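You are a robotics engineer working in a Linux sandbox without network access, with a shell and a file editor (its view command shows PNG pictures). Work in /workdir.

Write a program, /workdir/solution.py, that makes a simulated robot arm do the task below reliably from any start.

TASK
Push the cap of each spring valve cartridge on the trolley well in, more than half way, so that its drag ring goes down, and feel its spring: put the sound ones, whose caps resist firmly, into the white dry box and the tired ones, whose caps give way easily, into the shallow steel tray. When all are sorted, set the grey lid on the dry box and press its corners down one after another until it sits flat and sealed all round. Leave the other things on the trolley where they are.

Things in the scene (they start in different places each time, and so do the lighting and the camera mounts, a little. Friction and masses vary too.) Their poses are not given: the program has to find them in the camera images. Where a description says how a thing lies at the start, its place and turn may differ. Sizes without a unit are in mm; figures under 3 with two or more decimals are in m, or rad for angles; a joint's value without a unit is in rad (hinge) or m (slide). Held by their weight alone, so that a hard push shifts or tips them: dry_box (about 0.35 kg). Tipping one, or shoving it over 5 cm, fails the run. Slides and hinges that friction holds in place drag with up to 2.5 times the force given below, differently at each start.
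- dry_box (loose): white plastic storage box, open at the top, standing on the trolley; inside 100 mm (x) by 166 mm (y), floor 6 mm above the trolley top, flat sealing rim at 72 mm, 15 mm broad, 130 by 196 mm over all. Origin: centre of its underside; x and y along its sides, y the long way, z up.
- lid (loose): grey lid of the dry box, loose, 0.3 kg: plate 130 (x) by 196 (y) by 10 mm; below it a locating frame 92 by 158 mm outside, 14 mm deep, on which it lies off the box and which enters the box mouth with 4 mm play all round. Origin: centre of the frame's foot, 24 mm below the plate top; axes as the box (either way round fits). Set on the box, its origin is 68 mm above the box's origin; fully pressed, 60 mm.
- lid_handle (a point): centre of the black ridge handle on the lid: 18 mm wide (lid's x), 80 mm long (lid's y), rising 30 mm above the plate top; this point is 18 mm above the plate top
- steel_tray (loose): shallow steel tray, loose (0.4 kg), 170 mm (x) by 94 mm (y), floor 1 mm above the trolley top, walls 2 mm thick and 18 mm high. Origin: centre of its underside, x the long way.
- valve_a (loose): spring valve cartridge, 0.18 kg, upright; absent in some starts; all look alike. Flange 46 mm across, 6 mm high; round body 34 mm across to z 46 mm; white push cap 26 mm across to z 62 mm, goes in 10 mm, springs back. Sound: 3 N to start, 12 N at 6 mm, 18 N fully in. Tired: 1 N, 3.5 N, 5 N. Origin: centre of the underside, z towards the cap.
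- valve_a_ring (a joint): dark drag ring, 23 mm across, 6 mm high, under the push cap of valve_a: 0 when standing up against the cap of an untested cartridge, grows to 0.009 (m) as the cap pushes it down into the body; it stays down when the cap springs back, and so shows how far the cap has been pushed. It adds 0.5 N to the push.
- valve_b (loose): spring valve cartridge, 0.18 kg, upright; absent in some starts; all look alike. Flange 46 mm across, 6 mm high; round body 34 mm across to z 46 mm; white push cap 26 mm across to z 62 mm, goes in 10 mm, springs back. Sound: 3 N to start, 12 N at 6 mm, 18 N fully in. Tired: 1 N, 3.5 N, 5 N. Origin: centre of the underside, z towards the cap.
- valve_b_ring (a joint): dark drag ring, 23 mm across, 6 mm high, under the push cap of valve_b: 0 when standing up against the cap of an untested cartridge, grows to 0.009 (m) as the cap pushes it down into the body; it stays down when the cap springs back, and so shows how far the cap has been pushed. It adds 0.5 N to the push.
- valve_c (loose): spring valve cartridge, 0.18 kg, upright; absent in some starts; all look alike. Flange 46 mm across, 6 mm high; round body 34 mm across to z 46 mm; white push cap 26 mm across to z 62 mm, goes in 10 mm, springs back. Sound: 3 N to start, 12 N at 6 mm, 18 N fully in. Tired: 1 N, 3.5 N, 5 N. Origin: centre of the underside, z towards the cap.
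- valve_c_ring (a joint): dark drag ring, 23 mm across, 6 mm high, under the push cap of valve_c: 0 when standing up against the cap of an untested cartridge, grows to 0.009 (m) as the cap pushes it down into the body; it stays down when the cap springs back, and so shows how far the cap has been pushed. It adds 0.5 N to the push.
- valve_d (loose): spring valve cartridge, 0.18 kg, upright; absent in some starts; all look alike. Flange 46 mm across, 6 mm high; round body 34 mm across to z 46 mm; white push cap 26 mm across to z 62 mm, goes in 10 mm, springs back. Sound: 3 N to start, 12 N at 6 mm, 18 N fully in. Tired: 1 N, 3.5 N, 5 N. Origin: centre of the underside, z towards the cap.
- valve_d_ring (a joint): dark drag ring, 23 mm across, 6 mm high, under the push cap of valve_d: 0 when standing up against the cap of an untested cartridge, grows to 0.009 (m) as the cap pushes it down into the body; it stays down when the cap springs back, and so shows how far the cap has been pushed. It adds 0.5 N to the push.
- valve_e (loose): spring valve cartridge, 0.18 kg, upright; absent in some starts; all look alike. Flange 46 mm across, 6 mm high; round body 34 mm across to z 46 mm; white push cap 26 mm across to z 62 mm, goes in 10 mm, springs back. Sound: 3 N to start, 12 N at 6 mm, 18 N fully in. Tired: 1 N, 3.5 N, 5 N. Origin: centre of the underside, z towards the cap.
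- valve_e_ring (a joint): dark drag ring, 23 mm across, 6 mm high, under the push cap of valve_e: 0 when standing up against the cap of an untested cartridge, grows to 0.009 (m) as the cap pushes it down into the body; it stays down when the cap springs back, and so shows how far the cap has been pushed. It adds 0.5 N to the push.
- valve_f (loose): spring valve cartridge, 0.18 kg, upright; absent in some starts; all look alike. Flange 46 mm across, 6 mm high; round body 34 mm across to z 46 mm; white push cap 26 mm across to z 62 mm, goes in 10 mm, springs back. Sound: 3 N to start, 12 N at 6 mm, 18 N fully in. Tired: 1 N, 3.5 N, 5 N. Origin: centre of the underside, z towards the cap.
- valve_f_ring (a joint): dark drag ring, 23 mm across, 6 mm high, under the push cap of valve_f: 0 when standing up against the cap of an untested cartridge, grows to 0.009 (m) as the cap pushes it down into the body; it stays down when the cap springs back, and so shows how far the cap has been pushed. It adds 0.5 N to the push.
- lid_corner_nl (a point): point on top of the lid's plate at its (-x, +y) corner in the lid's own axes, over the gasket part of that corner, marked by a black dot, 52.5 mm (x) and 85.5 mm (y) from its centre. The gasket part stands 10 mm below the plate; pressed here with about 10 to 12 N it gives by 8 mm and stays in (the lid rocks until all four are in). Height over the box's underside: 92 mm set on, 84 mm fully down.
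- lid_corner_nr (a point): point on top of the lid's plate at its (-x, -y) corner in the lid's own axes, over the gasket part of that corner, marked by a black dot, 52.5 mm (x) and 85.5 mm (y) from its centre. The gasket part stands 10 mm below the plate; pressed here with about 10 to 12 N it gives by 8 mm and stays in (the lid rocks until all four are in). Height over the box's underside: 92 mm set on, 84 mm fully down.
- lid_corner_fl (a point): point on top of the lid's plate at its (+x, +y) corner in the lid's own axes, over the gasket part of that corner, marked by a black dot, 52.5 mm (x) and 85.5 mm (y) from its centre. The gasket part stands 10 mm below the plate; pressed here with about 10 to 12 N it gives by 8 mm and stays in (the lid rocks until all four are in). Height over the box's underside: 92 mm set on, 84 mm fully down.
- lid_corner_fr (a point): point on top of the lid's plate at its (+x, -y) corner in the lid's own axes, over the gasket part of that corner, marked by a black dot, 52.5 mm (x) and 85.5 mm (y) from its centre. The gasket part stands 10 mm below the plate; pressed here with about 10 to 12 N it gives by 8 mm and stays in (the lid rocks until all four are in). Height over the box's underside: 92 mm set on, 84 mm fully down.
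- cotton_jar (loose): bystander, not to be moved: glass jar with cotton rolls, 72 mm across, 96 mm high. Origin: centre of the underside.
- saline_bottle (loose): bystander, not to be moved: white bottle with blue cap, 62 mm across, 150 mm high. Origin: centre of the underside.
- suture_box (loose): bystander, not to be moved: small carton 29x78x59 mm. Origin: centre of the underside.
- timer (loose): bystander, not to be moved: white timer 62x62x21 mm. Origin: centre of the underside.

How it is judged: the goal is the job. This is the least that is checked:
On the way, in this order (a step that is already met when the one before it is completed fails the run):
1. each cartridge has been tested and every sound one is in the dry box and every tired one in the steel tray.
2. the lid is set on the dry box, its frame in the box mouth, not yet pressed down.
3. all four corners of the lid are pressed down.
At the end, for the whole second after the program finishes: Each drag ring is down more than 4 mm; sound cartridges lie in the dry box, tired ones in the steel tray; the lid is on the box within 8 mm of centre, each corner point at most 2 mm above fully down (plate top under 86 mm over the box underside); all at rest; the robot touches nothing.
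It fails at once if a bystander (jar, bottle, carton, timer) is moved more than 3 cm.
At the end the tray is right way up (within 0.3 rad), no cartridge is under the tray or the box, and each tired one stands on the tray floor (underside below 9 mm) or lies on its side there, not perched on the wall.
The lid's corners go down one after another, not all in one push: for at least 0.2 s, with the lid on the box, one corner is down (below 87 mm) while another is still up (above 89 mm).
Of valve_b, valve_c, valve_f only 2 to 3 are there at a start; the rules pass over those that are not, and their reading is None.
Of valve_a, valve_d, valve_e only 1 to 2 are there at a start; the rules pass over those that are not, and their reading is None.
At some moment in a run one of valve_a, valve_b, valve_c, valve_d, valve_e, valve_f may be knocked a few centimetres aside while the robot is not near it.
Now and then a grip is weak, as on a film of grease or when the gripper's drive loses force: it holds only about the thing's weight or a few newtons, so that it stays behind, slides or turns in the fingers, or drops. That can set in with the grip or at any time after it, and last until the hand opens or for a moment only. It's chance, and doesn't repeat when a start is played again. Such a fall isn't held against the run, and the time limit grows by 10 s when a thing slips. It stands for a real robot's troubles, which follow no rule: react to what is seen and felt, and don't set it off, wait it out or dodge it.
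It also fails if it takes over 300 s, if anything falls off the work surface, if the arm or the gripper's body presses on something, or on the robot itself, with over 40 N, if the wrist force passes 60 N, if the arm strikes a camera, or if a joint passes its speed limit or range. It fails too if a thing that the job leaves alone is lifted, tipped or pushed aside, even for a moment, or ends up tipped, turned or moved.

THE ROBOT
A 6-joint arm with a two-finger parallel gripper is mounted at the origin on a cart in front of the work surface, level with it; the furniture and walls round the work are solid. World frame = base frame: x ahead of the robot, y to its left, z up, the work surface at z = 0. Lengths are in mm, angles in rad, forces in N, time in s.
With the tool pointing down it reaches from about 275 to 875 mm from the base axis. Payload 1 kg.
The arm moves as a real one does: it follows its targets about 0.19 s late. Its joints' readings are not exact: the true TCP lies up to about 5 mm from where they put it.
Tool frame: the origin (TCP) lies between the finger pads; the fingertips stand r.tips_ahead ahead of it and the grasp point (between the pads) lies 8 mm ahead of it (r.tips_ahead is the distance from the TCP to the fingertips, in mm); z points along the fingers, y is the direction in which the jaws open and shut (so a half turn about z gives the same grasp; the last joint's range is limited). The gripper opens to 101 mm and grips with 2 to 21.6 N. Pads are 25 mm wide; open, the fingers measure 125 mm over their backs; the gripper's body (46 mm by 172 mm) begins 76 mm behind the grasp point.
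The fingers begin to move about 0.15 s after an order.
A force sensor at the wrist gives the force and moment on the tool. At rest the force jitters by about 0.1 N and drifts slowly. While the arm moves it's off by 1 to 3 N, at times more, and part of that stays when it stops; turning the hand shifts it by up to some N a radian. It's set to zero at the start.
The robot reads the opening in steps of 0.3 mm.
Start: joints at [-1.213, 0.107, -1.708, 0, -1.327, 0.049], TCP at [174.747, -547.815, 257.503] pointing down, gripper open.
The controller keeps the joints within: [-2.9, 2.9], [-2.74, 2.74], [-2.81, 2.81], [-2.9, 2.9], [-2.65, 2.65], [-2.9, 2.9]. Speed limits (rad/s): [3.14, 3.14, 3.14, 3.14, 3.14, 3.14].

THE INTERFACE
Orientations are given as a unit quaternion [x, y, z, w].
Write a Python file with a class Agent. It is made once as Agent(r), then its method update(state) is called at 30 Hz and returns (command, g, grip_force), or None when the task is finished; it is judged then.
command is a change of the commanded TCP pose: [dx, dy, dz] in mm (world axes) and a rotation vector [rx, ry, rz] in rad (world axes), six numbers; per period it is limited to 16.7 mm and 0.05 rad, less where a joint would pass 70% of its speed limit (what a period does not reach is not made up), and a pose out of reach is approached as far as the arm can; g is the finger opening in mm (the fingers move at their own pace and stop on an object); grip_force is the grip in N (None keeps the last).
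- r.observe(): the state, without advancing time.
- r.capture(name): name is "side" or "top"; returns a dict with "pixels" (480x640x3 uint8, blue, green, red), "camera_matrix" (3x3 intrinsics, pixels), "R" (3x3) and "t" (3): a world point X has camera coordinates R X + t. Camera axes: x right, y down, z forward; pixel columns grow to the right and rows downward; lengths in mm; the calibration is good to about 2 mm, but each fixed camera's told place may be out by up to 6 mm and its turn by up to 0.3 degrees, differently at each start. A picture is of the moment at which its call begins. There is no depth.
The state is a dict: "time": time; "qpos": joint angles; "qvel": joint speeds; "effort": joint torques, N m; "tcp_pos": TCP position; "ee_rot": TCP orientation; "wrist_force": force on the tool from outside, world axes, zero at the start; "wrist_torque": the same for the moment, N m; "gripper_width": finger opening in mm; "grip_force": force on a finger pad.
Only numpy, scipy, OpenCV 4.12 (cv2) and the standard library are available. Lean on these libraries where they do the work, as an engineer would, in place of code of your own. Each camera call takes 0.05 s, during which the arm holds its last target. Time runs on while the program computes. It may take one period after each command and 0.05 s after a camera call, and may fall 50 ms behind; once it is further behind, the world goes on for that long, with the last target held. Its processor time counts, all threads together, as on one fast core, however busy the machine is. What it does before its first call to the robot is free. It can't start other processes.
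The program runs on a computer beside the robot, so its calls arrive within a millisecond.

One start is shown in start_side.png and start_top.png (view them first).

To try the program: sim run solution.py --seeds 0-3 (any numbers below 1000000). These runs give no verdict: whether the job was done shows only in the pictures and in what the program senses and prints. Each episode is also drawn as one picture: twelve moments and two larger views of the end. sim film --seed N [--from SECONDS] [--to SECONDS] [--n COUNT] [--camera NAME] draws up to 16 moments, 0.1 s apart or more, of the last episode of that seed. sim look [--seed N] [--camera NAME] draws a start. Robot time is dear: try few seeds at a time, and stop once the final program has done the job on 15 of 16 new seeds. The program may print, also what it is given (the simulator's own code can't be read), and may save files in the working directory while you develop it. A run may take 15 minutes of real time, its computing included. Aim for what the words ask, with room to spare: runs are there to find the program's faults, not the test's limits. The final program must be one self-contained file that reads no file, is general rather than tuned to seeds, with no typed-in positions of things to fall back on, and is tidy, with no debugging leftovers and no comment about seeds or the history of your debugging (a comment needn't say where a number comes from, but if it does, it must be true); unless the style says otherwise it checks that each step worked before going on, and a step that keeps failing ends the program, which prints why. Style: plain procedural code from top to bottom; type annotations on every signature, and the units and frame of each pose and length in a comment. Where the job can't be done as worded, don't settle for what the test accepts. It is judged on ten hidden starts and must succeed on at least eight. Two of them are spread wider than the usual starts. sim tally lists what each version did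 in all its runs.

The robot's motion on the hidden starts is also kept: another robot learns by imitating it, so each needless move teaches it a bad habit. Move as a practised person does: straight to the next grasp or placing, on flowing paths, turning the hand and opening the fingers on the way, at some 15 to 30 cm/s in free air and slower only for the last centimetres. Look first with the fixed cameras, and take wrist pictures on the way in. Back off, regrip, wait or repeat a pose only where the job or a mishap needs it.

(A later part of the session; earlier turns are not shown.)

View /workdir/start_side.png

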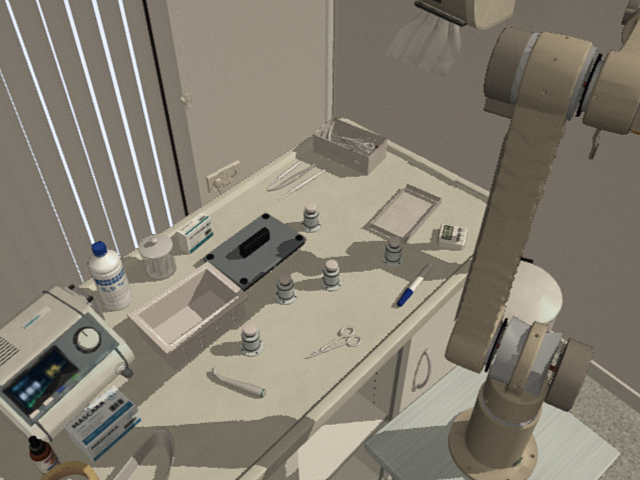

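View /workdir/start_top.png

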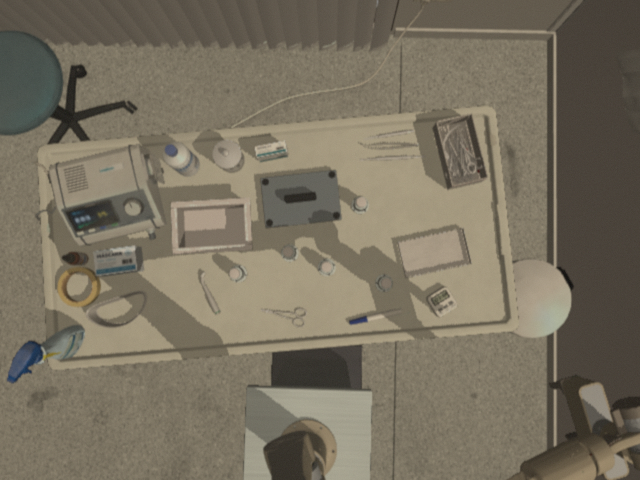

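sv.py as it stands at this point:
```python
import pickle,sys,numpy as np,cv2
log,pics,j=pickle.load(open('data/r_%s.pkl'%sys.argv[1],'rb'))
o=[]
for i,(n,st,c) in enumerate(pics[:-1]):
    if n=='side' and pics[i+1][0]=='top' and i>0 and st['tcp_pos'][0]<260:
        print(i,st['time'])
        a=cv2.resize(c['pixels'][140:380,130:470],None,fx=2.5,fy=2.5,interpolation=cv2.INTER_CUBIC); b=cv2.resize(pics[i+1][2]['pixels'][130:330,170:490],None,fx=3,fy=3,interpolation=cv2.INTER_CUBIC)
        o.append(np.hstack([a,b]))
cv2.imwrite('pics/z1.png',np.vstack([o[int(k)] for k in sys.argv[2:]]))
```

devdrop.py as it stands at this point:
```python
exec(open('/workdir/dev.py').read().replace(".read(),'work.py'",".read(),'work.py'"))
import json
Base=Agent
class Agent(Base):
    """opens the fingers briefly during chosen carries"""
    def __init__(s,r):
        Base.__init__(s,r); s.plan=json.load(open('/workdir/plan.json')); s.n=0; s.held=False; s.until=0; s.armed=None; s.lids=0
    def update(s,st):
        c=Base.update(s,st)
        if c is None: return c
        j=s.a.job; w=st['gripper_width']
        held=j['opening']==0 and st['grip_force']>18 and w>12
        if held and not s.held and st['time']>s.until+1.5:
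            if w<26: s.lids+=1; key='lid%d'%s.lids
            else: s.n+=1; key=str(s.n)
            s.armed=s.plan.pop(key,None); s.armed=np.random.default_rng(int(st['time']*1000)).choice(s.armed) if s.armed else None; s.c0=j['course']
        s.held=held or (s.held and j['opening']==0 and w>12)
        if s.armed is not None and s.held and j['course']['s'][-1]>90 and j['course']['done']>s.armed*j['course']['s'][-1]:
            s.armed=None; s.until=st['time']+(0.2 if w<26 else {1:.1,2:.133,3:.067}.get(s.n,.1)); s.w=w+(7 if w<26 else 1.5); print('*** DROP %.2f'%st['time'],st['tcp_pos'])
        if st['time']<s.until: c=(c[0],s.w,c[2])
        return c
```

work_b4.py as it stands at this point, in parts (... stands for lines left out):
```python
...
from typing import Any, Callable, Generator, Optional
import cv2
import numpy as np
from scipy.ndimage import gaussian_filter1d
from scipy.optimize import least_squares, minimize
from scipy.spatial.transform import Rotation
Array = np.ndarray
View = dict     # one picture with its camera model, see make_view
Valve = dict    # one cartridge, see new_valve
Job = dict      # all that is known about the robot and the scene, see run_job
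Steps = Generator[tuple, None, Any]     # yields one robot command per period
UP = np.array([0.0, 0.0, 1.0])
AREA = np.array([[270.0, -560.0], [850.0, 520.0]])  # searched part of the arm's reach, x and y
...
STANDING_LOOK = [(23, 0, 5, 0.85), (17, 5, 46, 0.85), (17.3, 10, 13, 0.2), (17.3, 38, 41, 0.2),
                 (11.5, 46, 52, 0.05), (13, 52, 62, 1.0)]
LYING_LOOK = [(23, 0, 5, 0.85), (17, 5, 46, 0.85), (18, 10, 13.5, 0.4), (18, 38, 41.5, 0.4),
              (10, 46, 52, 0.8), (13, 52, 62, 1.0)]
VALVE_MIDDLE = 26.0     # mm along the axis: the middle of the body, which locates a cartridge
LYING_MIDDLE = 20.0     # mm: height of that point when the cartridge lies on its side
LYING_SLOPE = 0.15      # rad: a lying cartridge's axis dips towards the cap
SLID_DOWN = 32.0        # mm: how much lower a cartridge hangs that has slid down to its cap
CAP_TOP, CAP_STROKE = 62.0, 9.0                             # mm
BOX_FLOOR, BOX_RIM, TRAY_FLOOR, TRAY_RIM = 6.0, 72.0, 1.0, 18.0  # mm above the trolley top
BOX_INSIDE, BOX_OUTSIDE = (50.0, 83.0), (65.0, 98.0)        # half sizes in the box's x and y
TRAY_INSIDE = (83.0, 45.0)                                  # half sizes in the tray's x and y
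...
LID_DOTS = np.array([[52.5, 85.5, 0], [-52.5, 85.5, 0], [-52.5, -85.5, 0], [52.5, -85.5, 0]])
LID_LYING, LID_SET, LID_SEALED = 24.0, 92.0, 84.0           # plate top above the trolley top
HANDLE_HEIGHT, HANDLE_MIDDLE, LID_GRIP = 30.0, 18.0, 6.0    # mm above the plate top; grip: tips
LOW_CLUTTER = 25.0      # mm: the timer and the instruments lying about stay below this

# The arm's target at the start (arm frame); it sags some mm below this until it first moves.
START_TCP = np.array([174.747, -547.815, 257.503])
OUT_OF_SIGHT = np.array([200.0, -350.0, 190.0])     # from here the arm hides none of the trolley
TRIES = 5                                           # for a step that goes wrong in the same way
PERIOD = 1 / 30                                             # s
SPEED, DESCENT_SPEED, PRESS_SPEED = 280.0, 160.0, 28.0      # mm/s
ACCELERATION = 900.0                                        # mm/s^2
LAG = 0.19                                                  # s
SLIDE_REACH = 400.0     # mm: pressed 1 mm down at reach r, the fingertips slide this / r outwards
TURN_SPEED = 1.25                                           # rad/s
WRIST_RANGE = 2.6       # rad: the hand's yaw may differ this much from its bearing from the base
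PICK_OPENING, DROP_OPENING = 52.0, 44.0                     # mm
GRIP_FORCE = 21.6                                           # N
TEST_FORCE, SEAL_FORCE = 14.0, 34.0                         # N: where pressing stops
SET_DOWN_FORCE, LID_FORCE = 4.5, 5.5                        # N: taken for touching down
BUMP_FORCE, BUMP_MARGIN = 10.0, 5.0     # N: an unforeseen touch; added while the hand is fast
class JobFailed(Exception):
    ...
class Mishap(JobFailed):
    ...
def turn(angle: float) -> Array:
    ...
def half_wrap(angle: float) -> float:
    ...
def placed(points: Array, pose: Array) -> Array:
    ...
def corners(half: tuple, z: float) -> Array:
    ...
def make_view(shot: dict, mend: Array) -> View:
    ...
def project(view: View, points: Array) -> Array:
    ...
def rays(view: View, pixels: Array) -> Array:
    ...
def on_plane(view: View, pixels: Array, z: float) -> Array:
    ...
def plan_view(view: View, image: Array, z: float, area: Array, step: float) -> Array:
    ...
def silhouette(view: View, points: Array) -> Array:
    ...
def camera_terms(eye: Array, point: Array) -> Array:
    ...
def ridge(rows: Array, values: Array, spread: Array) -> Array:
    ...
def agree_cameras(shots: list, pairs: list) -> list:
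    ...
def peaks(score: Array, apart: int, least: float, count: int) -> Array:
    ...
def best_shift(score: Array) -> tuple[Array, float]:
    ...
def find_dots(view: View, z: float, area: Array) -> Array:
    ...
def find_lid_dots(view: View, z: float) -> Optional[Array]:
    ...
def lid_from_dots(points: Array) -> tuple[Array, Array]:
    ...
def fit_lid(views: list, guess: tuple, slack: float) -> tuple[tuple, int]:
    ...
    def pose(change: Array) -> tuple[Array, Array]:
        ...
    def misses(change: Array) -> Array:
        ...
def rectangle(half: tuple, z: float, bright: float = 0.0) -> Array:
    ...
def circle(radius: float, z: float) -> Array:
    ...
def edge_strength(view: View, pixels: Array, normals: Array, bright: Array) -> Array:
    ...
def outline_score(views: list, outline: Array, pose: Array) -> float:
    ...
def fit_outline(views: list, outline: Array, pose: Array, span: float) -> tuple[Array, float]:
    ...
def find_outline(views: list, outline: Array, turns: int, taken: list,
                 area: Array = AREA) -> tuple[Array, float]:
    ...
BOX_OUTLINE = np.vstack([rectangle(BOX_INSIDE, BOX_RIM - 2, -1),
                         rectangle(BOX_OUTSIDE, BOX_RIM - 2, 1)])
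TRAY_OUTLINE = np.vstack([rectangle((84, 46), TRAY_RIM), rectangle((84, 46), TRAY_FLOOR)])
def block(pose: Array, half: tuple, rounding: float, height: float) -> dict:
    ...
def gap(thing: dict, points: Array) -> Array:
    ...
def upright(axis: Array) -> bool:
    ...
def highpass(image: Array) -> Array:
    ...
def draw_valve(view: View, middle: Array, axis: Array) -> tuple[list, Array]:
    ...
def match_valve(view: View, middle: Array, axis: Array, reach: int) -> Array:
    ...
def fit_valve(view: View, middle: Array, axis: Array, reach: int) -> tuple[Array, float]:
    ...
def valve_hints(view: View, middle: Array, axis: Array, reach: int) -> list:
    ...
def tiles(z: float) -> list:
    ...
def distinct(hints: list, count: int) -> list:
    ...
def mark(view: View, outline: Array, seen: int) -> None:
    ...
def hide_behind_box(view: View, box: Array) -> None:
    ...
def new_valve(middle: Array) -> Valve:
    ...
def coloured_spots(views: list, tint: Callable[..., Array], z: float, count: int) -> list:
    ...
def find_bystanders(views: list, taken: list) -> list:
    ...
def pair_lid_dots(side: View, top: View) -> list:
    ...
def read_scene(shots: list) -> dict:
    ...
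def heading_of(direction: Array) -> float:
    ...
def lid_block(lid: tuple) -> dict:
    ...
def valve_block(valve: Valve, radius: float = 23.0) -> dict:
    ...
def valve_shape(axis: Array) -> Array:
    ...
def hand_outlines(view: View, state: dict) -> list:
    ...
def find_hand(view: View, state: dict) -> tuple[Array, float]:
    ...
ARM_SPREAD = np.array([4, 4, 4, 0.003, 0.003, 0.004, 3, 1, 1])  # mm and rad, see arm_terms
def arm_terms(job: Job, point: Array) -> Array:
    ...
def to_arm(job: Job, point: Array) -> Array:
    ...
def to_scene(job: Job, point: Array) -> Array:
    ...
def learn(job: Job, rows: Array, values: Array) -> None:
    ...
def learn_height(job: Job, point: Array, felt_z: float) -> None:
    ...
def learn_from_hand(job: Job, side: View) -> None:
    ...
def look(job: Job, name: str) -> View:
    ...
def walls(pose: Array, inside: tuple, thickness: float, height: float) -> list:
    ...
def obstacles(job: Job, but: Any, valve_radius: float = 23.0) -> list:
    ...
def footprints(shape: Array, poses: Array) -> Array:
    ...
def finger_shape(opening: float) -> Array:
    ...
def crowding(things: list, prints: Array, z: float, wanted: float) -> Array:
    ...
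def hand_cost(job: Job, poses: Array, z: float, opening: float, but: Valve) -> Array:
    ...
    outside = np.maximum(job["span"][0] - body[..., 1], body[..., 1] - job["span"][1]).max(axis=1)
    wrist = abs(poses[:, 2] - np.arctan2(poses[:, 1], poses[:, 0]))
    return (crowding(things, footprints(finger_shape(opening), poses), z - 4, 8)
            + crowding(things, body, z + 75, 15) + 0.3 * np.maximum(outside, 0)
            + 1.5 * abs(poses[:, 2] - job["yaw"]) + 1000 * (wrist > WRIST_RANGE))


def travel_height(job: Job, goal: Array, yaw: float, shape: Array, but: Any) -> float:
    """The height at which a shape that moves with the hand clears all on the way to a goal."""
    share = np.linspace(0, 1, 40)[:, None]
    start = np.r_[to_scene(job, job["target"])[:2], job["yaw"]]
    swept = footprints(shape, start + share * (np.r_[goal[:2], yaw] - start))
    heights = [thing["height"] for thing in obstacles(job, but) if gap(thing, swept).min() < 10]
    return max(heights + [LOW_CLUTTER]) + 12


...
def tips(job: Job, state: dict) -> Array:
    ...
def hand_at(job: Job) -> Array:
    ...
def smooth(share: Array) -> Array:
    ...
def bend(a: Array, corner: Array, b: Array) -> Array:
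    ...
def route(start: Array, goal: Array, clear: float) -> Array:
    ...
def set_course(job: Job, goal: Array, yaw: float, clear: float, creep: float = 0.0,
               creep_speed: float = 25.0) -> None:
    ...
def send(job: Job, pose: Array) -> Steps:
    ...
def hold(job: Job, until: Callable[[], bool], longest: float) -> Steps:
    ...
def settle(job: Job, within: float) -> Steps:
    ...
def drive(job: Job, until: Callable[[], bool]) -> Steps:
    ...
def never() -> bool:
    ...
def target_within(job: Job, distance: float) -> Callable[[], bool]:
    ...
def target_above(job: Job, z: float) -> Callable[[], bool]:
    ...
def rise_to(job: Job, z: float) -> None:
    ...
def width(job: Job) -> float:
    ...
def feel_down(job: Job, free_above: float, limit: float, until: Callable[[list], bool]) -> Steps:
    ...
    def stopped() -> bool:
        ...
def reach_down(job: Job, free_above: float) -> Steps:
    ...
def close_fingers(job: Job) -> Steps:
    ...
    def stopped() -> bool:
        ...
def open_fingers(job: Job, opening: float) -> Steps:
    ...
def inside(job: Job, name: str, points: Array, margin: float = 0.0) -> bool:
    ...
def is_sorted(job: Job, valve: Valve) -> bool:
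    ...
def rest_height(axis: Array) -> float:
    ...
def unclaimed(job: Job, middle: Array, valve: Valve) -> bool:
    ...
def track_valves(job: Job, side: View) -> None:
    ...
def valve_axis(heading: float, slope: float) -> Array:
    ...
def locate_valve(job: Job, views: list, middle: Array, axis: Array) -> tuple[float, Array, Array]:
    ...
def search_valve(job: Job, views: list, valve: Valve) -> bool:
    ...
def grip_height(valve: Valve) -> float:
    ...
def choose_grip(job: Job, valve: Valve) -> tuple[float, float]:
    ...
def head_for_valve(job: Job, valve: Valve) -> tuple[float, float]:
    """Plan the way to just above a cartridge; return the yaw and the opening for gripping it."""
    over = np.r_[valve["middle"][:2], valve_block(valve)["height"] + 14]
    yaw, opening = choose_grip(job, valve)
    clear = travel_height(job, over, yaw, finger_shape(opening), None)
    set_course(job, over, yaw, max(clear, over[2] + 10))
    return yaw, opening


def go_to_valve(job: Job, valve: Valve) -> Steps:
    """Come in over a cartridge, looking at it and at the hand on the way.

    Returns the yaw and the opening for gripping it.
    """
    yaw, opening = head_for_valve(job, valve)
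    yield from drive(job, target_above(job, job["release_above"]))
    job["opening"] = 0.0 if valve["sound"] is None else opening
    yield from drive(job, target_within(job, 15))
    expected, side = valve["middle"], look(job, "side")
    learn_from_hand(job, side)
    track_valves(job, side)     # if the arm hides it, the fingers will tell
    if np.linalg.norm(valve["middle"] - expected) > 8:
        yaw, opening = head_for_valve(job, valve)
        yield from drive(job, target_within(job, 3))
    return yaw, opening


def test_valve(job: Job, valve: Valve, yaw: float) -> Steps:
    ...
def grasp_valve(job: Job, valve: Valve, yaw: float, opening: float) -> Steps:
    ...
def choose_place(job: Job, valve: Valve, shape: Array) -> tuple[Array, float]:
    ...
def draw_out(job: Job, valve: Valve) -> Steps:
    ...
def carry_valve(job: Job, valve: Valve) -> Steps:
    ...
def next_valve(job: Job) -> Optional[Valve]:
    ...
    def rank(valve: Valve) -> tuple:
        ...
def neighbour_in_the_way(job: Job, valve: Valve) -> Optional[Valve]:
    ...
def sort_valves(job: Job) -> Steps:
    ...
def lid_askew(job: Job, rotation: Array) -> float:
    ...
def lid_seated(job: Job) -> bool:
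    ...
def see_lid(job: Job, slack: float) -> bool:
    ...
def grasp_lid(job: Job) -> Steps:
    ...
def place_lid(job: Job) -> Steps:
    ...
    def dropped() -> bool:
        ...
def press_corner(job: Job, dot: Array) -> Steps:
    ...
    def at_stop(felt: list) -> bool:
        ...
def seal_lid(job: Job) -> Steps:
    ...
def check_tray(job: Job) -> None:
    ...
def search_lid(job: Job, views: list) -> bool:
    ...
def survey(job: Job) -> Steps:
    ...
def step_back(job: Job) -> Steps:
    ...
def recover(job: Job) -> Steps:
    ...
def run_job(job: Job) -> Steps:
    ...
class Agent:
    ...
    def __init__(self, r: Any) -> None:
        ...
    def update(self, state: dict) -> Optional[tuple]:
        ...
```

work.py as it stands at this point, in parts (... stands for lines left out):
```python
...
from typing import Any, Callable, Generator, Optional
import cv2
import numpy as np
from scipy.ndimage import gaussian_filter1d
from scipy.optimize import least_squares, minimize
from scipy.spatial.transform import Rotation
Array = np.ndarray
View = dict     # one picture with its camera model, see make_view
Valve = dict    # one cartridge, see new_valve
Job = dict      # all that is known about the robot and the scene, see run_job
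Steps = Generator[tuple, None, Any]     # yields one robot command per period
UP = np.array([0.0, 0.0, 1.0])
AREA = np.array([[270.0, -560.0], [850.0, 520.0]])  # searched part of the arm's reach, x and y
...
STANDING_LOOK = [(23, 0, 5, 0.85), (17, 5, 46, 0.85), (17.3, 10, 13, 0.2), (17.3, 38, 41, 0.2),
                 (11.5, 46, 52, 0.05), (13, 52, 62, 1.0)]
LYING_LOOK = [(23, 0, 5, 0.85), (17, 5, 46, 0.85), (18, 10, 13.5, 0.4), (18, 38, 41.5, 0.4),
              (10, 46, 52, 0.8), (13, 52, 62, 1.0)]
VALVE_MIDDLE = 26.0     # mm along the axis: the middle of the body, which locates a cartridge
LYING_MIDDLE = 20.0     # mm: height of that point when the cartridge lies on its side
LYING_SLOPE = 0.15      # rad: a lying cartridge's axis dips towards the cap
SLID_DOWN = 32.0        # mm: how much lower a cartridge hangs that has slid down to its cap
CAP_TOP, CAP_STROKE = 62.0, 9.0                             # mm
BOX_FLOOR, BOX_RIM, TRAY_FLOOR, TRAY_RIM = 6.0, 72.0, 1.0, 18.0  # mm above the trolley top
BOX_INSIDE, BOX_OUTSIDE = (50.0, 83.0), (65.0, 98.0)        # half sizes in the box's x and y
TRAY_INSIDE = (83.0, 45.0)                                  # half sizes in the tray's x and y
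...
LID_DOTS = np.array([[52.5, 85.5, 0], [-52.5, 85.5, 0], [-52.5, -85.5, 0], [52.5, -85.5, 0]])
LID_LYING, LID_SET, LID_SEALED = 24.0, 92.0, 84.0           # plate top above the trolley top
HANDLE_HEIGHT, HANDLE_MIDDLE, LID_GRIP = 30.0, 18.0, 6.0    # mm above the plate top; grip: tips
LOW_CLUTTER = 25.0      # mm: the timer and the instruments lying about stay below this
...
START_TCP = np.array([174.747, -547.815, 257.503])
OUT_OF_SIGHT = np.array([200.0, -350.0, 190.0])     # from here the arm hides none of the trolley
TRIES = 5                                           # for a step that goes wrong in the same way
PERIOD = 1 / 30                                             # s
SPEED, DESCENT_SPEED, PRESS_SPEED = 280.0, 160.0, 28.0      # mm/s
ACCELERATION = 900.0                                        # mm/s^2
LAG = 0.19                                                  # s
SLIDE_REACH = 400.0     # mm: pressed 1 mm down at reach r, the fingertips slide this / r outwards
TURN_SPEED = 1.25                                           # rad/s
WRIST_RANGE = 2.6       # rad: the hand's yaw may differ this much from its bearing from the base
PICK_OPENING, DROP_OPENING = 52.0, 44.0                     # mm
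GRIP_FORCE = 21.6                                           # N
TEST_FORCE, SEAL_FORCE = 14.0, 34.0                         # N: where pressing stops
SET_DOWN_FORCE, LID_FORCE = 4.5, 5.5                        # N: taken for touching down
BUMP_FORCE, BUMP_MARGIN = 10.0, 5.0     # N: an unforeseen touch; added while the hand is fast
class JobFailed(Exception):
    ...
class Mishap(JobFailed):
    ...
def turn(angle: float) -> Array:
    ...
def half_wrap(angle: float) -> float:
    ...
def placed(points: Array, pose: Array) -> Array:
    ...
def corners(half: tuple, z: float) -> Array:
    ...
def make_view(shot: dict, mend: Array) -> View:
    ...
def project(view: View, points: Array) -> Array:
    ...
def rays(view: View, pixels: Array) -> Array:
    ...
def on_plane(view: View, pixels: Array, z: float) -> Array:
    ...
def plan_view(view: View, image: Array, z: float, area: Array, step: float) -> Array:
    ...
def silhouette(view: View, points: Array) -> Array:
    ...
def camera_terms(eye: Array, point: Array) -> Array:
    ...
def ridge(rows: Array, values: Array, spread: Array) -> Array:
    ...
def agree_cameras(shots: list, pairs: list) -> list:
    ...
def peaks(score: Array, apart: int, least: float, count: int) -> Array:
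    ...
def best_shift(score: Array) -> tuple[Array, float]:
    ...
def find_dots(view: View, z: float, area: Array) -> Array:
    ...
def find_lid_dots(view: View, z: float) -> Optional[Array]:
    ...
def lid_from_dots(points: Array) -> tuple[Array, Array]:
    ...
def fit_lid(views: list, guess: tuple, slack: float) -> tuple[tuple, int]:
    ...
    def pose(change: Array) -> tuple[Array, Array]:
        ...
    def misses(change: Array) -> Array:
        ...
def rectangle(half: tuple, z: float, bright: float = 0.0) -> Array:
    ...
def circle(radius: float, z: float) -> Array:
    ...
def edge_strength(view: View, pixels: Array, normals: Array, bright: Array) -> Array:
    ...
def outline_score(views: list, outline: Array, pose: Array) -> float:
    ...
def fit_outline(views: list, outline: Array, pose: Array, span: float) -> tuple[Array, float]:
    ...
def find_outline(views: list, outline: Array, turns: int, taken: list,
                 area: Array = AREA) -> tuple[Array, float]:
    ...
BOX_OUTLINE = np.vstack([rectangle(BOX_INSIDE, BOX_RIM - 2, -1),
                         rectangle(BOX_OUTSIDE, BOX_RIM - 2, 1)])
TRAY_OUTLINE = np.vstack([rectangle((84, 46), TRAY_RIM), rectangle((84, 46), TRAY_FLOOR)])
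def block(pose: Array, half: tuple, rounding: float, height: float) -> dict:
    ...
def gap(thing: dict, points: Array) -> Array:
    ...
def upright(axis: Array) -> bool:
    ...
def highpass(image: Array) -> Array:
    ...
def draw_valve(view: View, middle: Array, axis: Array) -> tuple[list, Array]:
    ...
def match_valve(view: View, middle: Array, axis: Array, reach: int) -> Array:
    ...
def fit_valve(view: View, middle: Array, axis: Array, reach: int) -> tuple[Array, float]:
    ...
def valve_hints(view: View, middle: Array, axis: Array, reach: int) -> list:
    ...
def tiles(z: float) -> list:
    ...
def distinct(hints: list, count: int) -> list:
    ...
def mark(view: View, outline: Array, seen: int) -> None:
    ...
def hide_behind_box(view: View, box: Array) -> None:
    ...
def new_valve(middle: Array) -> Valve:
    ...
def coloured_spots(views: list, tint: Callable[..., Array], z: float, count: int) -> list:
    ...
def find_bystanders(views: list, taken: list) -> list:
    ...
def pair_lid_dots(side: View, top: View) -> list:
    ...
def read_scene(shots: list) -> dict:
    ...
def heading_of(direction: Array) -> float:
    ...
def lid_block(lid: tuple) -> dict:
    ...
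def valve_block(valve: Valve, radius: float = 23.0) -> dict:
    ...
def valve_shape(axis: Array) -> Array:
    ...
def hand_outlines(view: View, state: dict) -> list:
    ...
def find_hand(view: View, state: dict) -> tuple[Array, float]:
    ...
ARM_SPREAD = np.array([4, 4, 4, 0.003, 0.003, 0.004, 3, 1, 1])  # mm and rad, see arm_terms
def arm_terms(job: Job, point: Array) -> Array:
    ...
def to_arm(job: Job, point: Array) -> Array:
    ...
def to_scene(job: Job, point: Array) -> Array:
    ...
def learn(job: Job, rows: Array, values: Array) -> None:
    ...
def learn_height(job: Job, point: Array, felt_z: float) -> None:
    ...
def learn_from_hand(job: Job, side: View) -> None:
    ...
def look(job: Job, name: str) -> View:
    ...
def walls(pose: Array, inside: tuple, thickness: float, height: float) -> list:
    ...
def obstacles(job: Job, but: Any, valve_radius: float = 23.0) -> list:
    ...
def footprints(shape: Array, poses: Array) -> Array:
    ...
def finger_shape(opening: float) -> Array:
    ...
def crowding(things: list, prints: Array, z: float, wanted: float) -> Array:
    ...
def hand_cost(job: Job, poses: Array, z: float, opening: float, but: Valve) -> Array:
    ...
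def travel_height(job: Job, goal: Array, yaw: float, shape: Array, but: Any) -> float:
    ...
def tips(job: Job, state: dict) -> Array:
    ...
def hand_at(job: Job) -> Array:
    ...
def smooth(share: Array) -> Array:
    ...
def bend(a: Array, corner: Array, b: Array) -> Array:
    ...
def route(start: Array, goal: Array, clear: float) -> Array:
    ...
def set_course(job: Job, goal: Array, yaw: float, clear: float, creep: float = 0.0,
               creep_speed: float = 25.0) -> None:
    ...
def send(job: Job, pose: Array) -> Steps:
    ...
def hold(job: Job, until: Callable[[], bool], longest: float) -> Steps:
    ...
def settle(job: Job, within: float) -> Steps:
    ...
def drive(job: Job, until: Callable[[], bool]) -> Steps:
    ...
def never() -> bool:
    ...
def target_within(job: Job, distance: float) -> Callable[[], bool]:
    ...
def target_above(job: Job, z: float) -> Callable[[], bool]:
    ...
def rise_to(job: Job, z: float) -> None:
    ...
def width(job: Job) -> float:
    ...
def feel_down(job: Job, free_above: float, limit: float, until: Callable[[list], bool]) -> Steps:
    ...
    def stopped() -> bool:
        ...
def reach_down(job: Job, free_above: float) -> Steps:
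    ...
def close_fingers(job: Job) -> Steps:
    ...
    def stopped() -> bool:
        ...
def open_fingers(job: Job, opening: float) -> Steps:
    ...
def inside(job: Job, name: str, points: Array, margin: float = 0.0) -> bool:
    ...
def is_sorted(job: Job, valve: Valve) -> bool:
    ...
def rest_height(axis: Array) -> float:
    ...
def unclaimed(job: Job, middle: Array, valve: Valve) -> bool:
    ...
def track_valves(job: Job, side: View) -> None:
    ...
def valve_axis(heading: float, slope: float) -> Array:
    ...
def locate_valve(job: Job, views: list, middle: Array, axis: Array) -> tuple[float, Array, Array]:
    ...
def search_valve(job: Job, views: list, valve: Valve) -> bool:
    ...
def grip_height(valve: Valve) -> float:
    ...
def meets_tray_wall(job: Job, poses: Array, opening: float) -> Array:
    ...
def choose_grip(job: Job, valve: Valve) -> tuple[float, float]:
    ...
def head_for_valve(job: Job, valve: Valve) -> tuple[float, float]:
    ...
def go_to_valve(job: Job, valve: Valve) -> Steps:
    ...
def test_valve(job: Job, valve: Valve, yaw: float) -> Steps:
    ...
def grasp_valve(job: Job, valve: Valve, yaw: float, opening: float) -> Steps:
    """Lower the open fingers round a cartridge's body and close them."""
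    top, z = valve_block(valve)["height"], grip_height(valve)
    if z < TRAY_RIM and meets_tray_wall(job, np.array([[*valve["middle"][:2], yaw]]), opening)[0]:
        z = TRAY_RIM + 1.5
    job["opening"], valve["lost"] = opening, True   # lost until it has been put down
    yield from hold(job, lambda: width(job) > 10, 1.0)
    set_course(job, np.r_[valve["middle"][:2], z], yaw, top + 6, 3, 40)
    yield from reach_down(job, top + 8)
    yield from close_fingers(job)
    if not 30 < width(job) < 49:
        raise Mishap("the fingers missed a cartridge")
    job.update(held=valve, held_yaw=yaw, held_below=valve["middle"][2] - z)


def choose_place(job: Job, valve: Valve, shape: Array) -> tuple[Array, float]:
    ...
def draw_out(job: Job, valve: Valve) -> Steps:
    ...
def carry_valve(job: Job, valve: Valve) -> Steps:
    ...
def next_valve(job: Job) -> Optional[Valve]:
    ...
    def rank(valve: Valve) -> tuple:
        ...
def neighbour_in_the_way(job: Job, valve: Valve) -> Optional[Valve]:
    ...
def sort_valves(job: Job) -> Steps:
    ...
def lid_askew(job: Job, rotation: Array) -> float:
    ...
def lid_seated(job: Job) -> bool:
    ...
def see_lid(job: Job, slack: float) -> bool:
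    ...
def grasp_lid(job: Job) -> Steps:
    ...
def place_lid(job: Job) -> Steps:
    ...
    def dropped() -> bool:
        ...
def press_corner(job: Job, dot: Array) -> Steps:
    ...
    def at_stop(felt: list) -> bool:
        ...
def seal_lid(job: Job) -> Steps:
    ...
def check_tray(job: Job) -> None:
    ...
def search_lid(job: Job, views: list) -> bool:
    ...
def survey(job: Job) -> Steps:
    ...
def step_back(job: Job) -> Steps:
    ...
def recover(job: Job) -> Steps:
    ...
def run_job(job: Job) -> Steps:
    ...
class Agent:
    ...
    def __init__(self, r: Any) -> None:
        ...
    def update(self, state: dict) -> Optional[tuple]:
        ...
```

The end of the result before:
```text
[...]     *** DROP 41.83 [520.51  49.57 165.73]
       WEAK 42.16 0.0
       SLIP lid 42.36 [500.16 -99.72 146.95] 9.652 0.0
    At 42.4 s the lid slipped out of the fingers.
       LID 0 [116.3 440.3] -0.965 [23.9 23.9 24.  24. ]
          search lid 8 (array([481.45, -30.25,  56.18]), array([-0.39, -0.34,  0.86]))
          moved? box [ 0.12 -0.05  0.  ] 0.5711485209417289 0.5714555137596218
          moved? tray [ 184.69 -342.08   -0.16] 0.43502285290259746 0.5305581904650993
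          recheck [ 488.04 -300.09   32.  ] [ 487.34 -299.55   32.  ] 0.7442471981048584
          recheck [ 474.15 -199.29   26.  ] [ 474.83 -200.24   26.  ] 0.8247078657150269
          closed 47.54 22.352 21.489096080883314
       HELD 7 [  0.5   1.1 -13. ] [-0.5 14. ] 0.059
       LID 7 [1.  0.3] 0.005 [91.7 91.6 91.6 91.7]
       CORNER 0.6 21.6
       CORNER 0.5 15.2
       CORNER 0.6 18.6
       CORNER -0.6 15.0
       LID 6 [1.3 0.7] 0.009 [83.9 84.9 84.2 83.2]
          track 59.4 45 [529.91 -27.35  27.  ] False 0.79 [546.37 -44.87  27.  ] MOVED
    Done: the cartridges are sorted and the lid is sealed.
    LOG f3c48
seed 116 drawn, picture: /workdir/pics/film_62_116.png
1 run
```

```bash
cd /workdir && cat > pk.py <<'EOF'
import pickle,sys,numpy as np
log,pics,j=pickle.load(open('data/r_%s.pkl'%sys.argv[1],'rb'))
print(type(log[0]),len(log[0]))
EOF
cat lg.py; python3 lg.py f3c48 14.1 14.9;echo; python3 lg.py f3c48 18.5 19.2; grep -e felt out.txt | head -12; python3 sv.py f3c48 0 1
```

```bash
cd /workdir && sim film --seed 116 --from 13.5 --to 21 --n 16
```

```text
import pickle,sys,numpy as np
from scipy.spatial.transform import Rotation as Ro
np.set_printoptions(precision=1,suppress=True,linewidth=200)
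log,pics,j=pickle.load(open('data/r_%s.pkl'%sys.argv[1],'rb'))
for st,t,y,o in log[::int(sys.argv[4]) if len(sys.argv)>4 else 1]:
  z=Ro.from_quat(st['ee_rot']).apply([0,0,1])
  if t is not None and float(sys.argv[2])<st['time']<float(sys.argv[3]): print('%.3f'%st['time'],st['tcp_pos']+19*z,t,z[:2]*100,st['wrist_force'],'%.0f %.1f %.1f'%(o,st['gripper_width'],st['grip_force']))
14.125 [ 397.8 -125.   107.6] [ 389.3 -121.1   83.9] [ 0.2 -0.1] [-4.   4.2  0.1] 80 79.0 0.0
14.158 [ 397.9 -124.9  105.9] [ 387.3 -120.3   79.1] [ 0.4 -0.1] [-4.6  3.7  0.7] 80 79.5 0.0
14.192 [ 397.7 -124.7  103.3] [ 385.4 -119.6   74.2] [ 0.5 -0.2] [-4.5  3.7 -0.2] 80 79.8 0.0
14.225 [ 396.7 -124.3   99.8] [ 383.8 -118.9   69.1] [ 0.6 -0.2] [-4.5  4.1 -0.5] 80 79.8 0.0
14.258 [ 395.  -123.6   95.6] [ 382.7 -118.5   63.9] [ 0.5 -0.1] [-4.5  4.4 -0.7] 80 80.0 0.0
14.292 [ 392.9 -122.9   91.1] [ 382.4 -118.4   58.6] [ 0.4 -0.1] [-4.8  4.3 -0.4] 80 80.0 0.0
14.325 [ 391.  -122.1   86.4] [ 382.3 -118.4   53.3] [ 0.3 -0.1] [-5.1  3.7 -0.4] 80 80.0 0.0
14.358 [ 389.2 -121.4   81.7] [ 382.3 -118.4   47.9] [ 0.2 -0.1] [-4.2  4.1 -0.2] 80 80.0 0.0
14.392 [ 387.8 -120.8   76.9] [ 382.3 -118.4   42.6] [ 0.2 -0.1] [-4.7  3.2  0.1] 80 80.0 0.0
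14.425 [ 386.7 -120.5   73.5] [ 382.3 -118.4   37.3] [ 0.1 -0.2] [-7.2  6.7 13.7] 80 80.0 8.6
14.458 [ 389.1 -120.    73.4] [ 382.3 -118.4   44.5] [ 0.6 -0.1] [-9.2 11.6 22.7] 80 80.0 12.0
14.492 [ 391.6 -120.5   73.2] [ 382.3 -118.4   51.7] [ 1.  -0.4] [-12.1  12.6  33.1] 80 80.0 16.9
14.525 [ 393.3 -120.6   73.1] [ 382.3 -118.4   59. ] [ 1.1 -0.4] [-16.   16.3  44.1] 80 80.0 22.3
14.558 [ 394.4 -120.7   73.1] [ 382.3 -118.4   66.2] [ 1.  -0.5] [-18.5  18.2  53. ] 80 79.8 26.7
14.592 [ 395.  -120.7   73. ] [ 382.3 -118.4   73.4] [ 1.2 -0.5] [-18.6  18.4  53.2] 80 79.8 26.6
14.625 [ 395.4 -120.7   73.1] [ 382.3 -118.4   74.4] [ 1.4 -0.5] [-17.   16.8  47.9] 80 79.8 23.9
14.658 [ 395.5 -120.7   73.2] [ 382.3 -118.4   76.4] [ 1.7 -0.6] [-13.7  14.5  38.1] 80 79.8 19.0
14.692 [ 395.3 -120.8   73.3] [ 382.3 -118.4   79.4] [ 2.1 -0.6] [-8.6 10.9 25.1] 80 79.8 12.6
14.725 [ 395.1 -120.8   73.5] [ 382.3 -118.4   83.4] [ 2.5 -0.7] [-3.9  7.6 12.9] 80 80.0 6.4
14.758 [ 394.6 -120.8   73.8] [ 382.3 -118.4   88.4] [ 2.7 -0.7] [0.6 5.  2.8] 80 80.0 1.5
14.792 [ 390.7 -120.3   74.3] [ 382.3 -118.4   92.7] [ 1.7 -0.5] [-0.5  4.1  0.5] 80 80.0 0.1
14.825 [ 385.3 -119.3   74.6] [ 382.3 -118.4   95.9] [ 0.5 -0.2] [-3.8  4.3 -0. ] 80 80.0 0.0
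14.858 [ 382.3 -118.1   75.4] [ 382.3 -118.4   98.1] [-0.1  0. ] [-3.7  4.7 -1.2] 80 80.0 0.0
14.892 [ 381.1 -117.6   77.8] [ 382.3 -118.4   99.3] [-0.4  0.2] [-4.3  5.  -1. ] 80 80.0 0.0

18.525 [ 398.2 -142.9   91.7] [ 386.4 -140.2   59.6] [ 0.5 -0.2] [-4.6  3.5  0.1] 80 80.0 0.0
18.558 [ 396.2 -142.4   87.1] [ 386.3 -140.2   54.2] [ 0.4 -0.1] [-4.9  4.9  0.3] 80 80.0 0.0
18.592 [ 394.3 -141.9   82.4] [ 386.3 -140.2   48.9] [ 0.3 -0.1] [-4.6  4.8  0.1] 80 80.0 0.0
18.625 [ 392.6 -141.6   77.6] [ 386.3 -140.2   43.6] [ 0.2 -0.1] [-4.3  4.4 -0.4] 80 80.0 0.0
18.658 [ 391.1 -141.5   73.9] [ 386.3 -140.2   38.2] [ 0.  -0.2] [-7.3  7.7 14. ] 80 80.0 9.3
18.692 [ 393.1 -140.9   74. ] [ 386.3 -140.2   45.4] [0.5 0. ] [-9.3 12.5 22.3] 80 80.0 11.6
18.725 [ 395.5 -141.3   73.8] [ 386.3 -140.2   52.5] [ 0.9 -0.3] [-10.7  14.2  32.6] 80 80.0 16.4
18.758 [ 396.8 -141.3   73.7] [ 386.3 -140.2   59.7] [ 0.9 -0.1] [-15.   19.5  44.4] 80 79.8 22.2
18.792 [ 397.6 -141.3   73.6] [ 386.3 -140.2   66.9] [ 0.8 -0.2] [-18.3  21.1  52.6] 80 79.8 26.5
18.825 [ 398.  -141.2   73.5] [ 386.3 -140.2   74. ] [ 1.  -0.2] [-18.3  21.1  52.1] 80 79.8 26.3
18.858 [ 398.3 -141.2   73.5] [ 386.3 -140.2   75. ] [ 1.2 -0.2] [-16.7  19.6  47.2] 80 79.8 23.8
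18.892 [ 398.3 -141.2   73.5] [ 386.3 -140.2   77. ] [ 1.4 -0.3] [-13.3  17.2  37.9] 80 79.8 19.0
18.925 [ 398.2 -141.2   73.6] [ 386.3 -140.2   80. ] [ 1.8 -0.3] [-8.6 13.8 25.3] 80 79.8 12.7
18.958 [ 397.9 -141.2   73.8] [ 386.3 -140.2   84. ] [ 2.2 -0.4] [-4.1 10.3 13.2] 80 79.8 6.6
18.992 [ 397.5 -141.3   74.1] [ 386.3 -140.2   89. ] [ 2.4 -0.5] [0.1 7.  2.7] 80 80.0 1.4
19.025 [ 393.8 -141.8   74.4] [ 386.3 -140.2   95. ] [ 1.5 -0.5] [-1.8  4.9 -0.4] 80 80.0 0.0
19.058 [ 388.6 -141.1   74.7] [ 386.3 -140.2   99.9] [ 0.3 -0.2] [-5.4  4.3 -0.1] 80 80.0 0.0
19.092 [ 386.1 -139.7   75.8] [ 386.3 -140.2  103.8] [-0.1  0.1] [-4.4  4.7 -1.2] 80 80.0 0.0
19.125 [ 385.1 -139.1   78.5] [ 386.3 -140.2  106.7] [-0.4  0.2] [-4.2  5.7 -0.6] 80 80.0 0.0
19.158 [ 385.2 -139.9   82.6] [ 386.3 -140.2  108.6] [-0.3  0.1] [-3.   3.8 -0.5] 80 80.0 0.0
19.192 [ 385.3 -140.1   87.5] [ 386.3 -140.2  109.5] [-0.2  0. ] [-3.5  3.7 -0.3] 80 80.0 0.0
          felt 4.22 65.3:0.9 64.4:5.6 61.9:8.2 60.8:10.6 59.3:12.6 58.1:14.3 | slide [ 0.9 -0.4]
          felt 5.28 68.9:0.0 69.5:-0.1 68.7:0.0 61.6:0.1 46.7:-0.9 | slide [-1.2 -0.3]
          felt 11.59 50.0:-0.8 34.3:-0.4 21.5:-0.8 | slide [-0.3 -0.3]
          felt 14.46 73.4:18.1 | slide [ 6.7 -1.6]
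          felt 15.96 49.5:0.2 33.6:-0.6 20.8:-1.1 | slide [-0.7  0. ]
          felt 18.69 74.0:17.3 | slide [ 6.8 -0.7]
          felt 20.32 48.7:0.8 32.9:0.7 20.3:-0.2 | slide [-0.8  0.1]
          felt 23.79 20.9:0.5 17.1:7.3 | slide [ 0.7 -0.1]
          felt 26.66 64.5:3.2 63.8:6.3 61.6:8.4 60.5:10.5 59.2:12.2 57.8:14.9 | slide [ 0.7 -0.7]
          felt 27.73 68.5:0.0 69.4:0.0 68.6:0.1 61.8:0.7 46.8:-1.5 | slide [-1.4 -0.4]
          felt 31.12 38.3:0.4 34.5:0.0 33.7:5.3 | slide [ 1.2 -0.5]
          felt 34.52 65.1:0.4 63.0:3.4 59.9:4.2 57.8:4.6 55.3:12.3 55.3:14.6 | slide [ 0.8 -0.4]
4 8.7333
23 44.4917
```

```text
picture: /workdir/pics/part_0_116.png
```

View /workdir/pics/part_0_116.png

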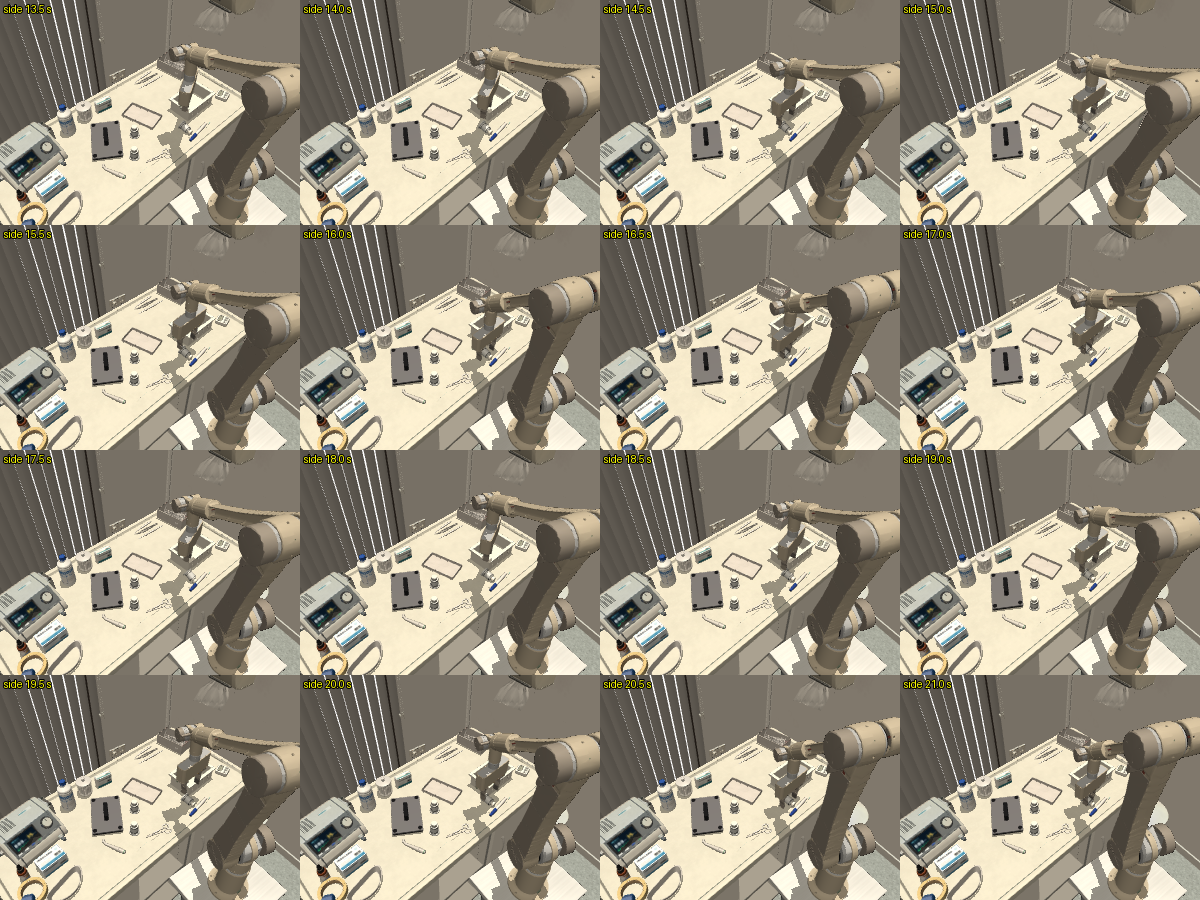

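```bash
cd /workdir && cat > e.py <<'EOF'
exec(open('ed.py').read())
rep('280.0, 160.0, 28.0','280.0, 140.0, 28.0')
rep('''    clear = travel_height(job, over, yaw, finger_shape(opening), None)
    set_course(job, over, yaw, max(clear, over[2] + 10))
''','''    clear = travel_height(job, over, yaw, finger_shape(opening), None)
    if valve["sound"] is not None:  # the open fingers line up above whatever stands close by
        fingers = footprints(finger_shape(opening), np.array([[*over[:2], yaw]]))
        over[2] = max(over[2], tallest_near(job, fingers, None) + 12)
    set_course(job, over, yaw, max(clear, over[2] + 10))
''')
rep('''def travel_height(''','''def tallest_near(job: Job, points: Array, but: Any) -> float:
    """The height of the tallest thing, but one, within 10 mm of any of these points."""
    heights = [thing["height"] for thing in obstacles(job, but) if gap(thing, points).min() < 10]
    return max(heights + [LOW_CLUTTER])


def travel_height(''')
rep('''    heights = [thing["height"] for thing in obstacles(job, but) if gap(thing, swept).min() < 10]
    return max(heights + [LOW_CLUTTER]) + 12
''','''    return tallest_near(job, swept, but) + 12
''')
rep('''    if np.linalg.norm(valve["middle"] - expected) > 8:
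        yaw, opening = head_for_valve(job, valve)
        yield from drive(job, target_within(job, 3))
    return yaw, opening
''','''    if valve["sound"] is not None:
        yaw, job["opening"] = _, opening = head_for_valve(job, valve)
        yield from drive(job, never)
    elif np.linalg.norm(valve["middle"] - expected) > 8:
        yaw, opening = head_for_valve(job, valve)
        yield from drive(job, target_within(job, 3))
    return yaw, opening
'''.replace('''yaw, job["opening"] = _, opening = head_for_valve(job, valve)
''','''yaw, opening = head_for_valve(job, valve)
        job["opening"] = opening
'''))
rep('''    set_course(job, np.r_[valve["middle"][:2], z], yaw, top + 6, 3, 40)
''','''    creep = (3, 40) if job["target"][2] < top + 15 and upright(valve["axis"]) else (200, 80)
    set_course(job, np.r_[valve["middle"][:2], z], yaw, top + 6, *creep)
''')
save()
EOF
python3 - <<'EOF'
s=open('/workdir/e.py').read()
s=s.replace('''    creep = (3, 40) if job["target"][2] < top + 15 and upright(valve["axis"]) else (200, 80)
''','''    creep = (3, 40) if upright(valve["axis"]) else (100, 80)    # a lying one may have rolled
''')
exec(s)
EOF
sim run devdrop.py --seeds 116-117 2>&1 | grep -v '^ *v ' > out.txt; grep -v -e felt -e ' hand \[' -e learn -e cand -e recheck -e moved out.txt
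```

```text
seed 116: ran (63.54 s, 1.76 s of it while the program computed)
  peaks (forces smoothed over 0.04 s; joint_speed as a share of its limit): {'wrist_N': 20.57, 'joint_speed': 0.44}
  printed:
    box 0.5381945731747105 tray 0.6550682876015405
       TEST True 11.1 7.8 7.0
          closed 5.75 33.528000000000006 21.600867211818695
          place [ 0. 53.] 0.00 0.00 cost -2.2
    *** DROP 6.28 [420.04 -65.33 103.58]
       WEAK 6.52 0.0
       SLIP 6.62 [ 433.62 -100.81  130.14] 28.194 0.0
       SLIP 6.68 [ 439.94 -116.19  131.97] 19.558 0.0
    At 6.7 s a cartridge slipped in the fingers.
          track 7.0 45 [ 439.94 -116.19   26.  ] True 0.41 [ 428.26 -176.38   26.  ] 
          search lid 8 (array([536.44, 203.49,  23.92]), array([-0.,  0.,  1.]))
          track 8.8 45 [ 439.94 -116.19   26.  ] True 0.39 [ 428.26 -176.38   26.  ] 
          closed 12.72 33.782 21.3932806223238
          place [-0.   44.17] 1.56 0.00 cost 0.6
    *** DROP 13.29 [367.29 -87.69  94.87]
       WEAK 13.46 2.6039614900946617
       WEAK 13.53 0.0
       SLIP 13.66 [ 388.7  -114.88  115.47] 28.448 0.0
       SLIP 13.72 [ 393.56 -120.47  116.47] 19.812 0.0
    At 13.7 s a cartridge slipped in the fingers.
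          track 14.1 45 [ 393.56 -120.47   20.  ] True 0.78 [ 382.77 -116.58   20.  ] MOVED
          closed 16.19 33.528000000000006 21.594698131084442
          place [-0.   44.17] 1.56 0.00 cost 0.5
    *** DROP 16.69 [ 384.77 -116.13   79.03]
       WEAK 16.93 0.0
       SLIP 17.02 [ 397.45 -129.97  108.94] 28.194 0.0
       SLIP 17.09 [ 401.59 -134.51  111.  ] 19.558 0.0
    At 17.1 s a cartridge slipped in the fingers.
          track 17.5 45 [ 401.59 -134.51   20.  ] True 0.77 [ 381.56 -133.59   20.  ] MOVED
          closed 19.73 33.782 21.30679772235453
          place [-0.   44.17] 1.56 0.00 cost 0.5
    *** DROP 20.23 [ 382.55 -132.33   78.99]
       WEAK 20.46 0.0
       SLIP 20.59 [ 398.13 -145.53  109.34] 28.448 0.0
       SLIP 20.66 [ 402.2  -148.96  110.65] 19.812 0.0
    At 20.7 s a cartridge slipped in the fingers.
          track 21.0 45 [ 402.2  -148.96   20.  ] True 0.72 [ 384.55 -144.53   20.  ] MOVED
          closed 23.29 34.544 20.728640427114442
       DRAW OUT [-9.16  8.46  0.  ]
          place [-0.   44.17] 1.56 -0.00 cost 0.5
          early 0.7
       TEST True 10.9 7.7 6.8
          closed 30.66 33.528000000000006 21.601518094539642
          place [ -0. -53.] 0.00 0.00 cost -1.5
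          early 0.5
       TEST False 4.9 3.7 9.0
          closed 38.69 33.528000000000006 21.600928008556366
          place [-42.   0.] 0.00 -0.27 cost -1.4
          early 1.7
          closed 43.26 18.034 21.562391817569733
    *** DROP 44.56 [520.57  49.84 165.8 ]
       WEAK 44.89 0.0
       SLIP lid 45.09 [500.29 -99.59 147.04] 9.652 0.0
    At 45.1 s the lid slipped out of the fingers.
       LID 0 [116.3 440.3] -0.965 [23.8 23.8 24.  24. ]
          search lid 8 (array([481.9 , -30.39,  56.42]), array([-0.39, -0.34,  0.85]))
          closed 50.36 22.352 21.39572538795619
       HELD 7 [  0.1   0.8 -13.3] [-0.5 13.8] 0.060
       LID 7 [1.  0.3] 0.005 [91.8 91.7 91.7 91.7]
       CORNER 0.7 16.8
       CORNER 0.4 14.9
       CORNER 0.6 18.8
       CORNER -0.6 17.8
       LID 6 [1.6 0.5] 0.008 [83.9 85.  84.  82.9]
          track 62.2 45 [529.87 -27.4   27.  ] False 0.77 [546.33 -44.93  27.  ] MOVED
    Done: the cartridges are sorted and the lid is sealed.
    LOG f3c48
seed 117: ran (20.02 s, 2.38 s of it while the program computed)
  peaks (forces smoothed over 0.04 s; joint_speed as a share of its limit): {'wrist_N': 30.48, 'joint_speed': 0.57}
  printed:
    box 0.6960281228806936 tray 0.6617014246903996
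       TEST False 5.4 3.7 9.0
          closed 5.78 33.528000000000006 21.600843966007233
          place [42. -0.] 0.00 -0.18 cost -1.7
    *** DROP 6.34 [ 494.29 -151.84  111.74]
       WEAK 6.58 4.235194637658424e-05
       SLIP 6.67 [ 497.42 -194.55  133.33] 28.194 0.0
       SLIP 6.74 [ 499.49 -211.63  134.22] 19.558 0.0
    At 6.7 s a cartridge slipped in the fingers.
          track 7.1 45 [ 499.49 -211.63   26.  ] False 0.40 [450.28 -81.09  26.  ] 
          search lid 8 (array([507.4 , 228.14,  24.21]), array([ 0.  , -0.01,  1.  ]))
          track 8.9 45 [ 499.49 -211.63   26.  ] False 0.40 [450.28 -81.09  26.  ] 
    At 13.0 s the open fingers ran into something.
    At 14.4 s the open fingers ran into something.
    At 15.9 s the open fingers ran into something.
    At 17.3 s the open fingers ran into something.
    At 18.7 s the open fingers ran into something.
    Stopped: 5 times the open fingers ran into something.
    LOG 11666
seed 116 drawn, picture: /workdir/pics/film_64_116.png
seed 117 drawn, picture: /workdir/pics/film_64_117.png
2 run
```

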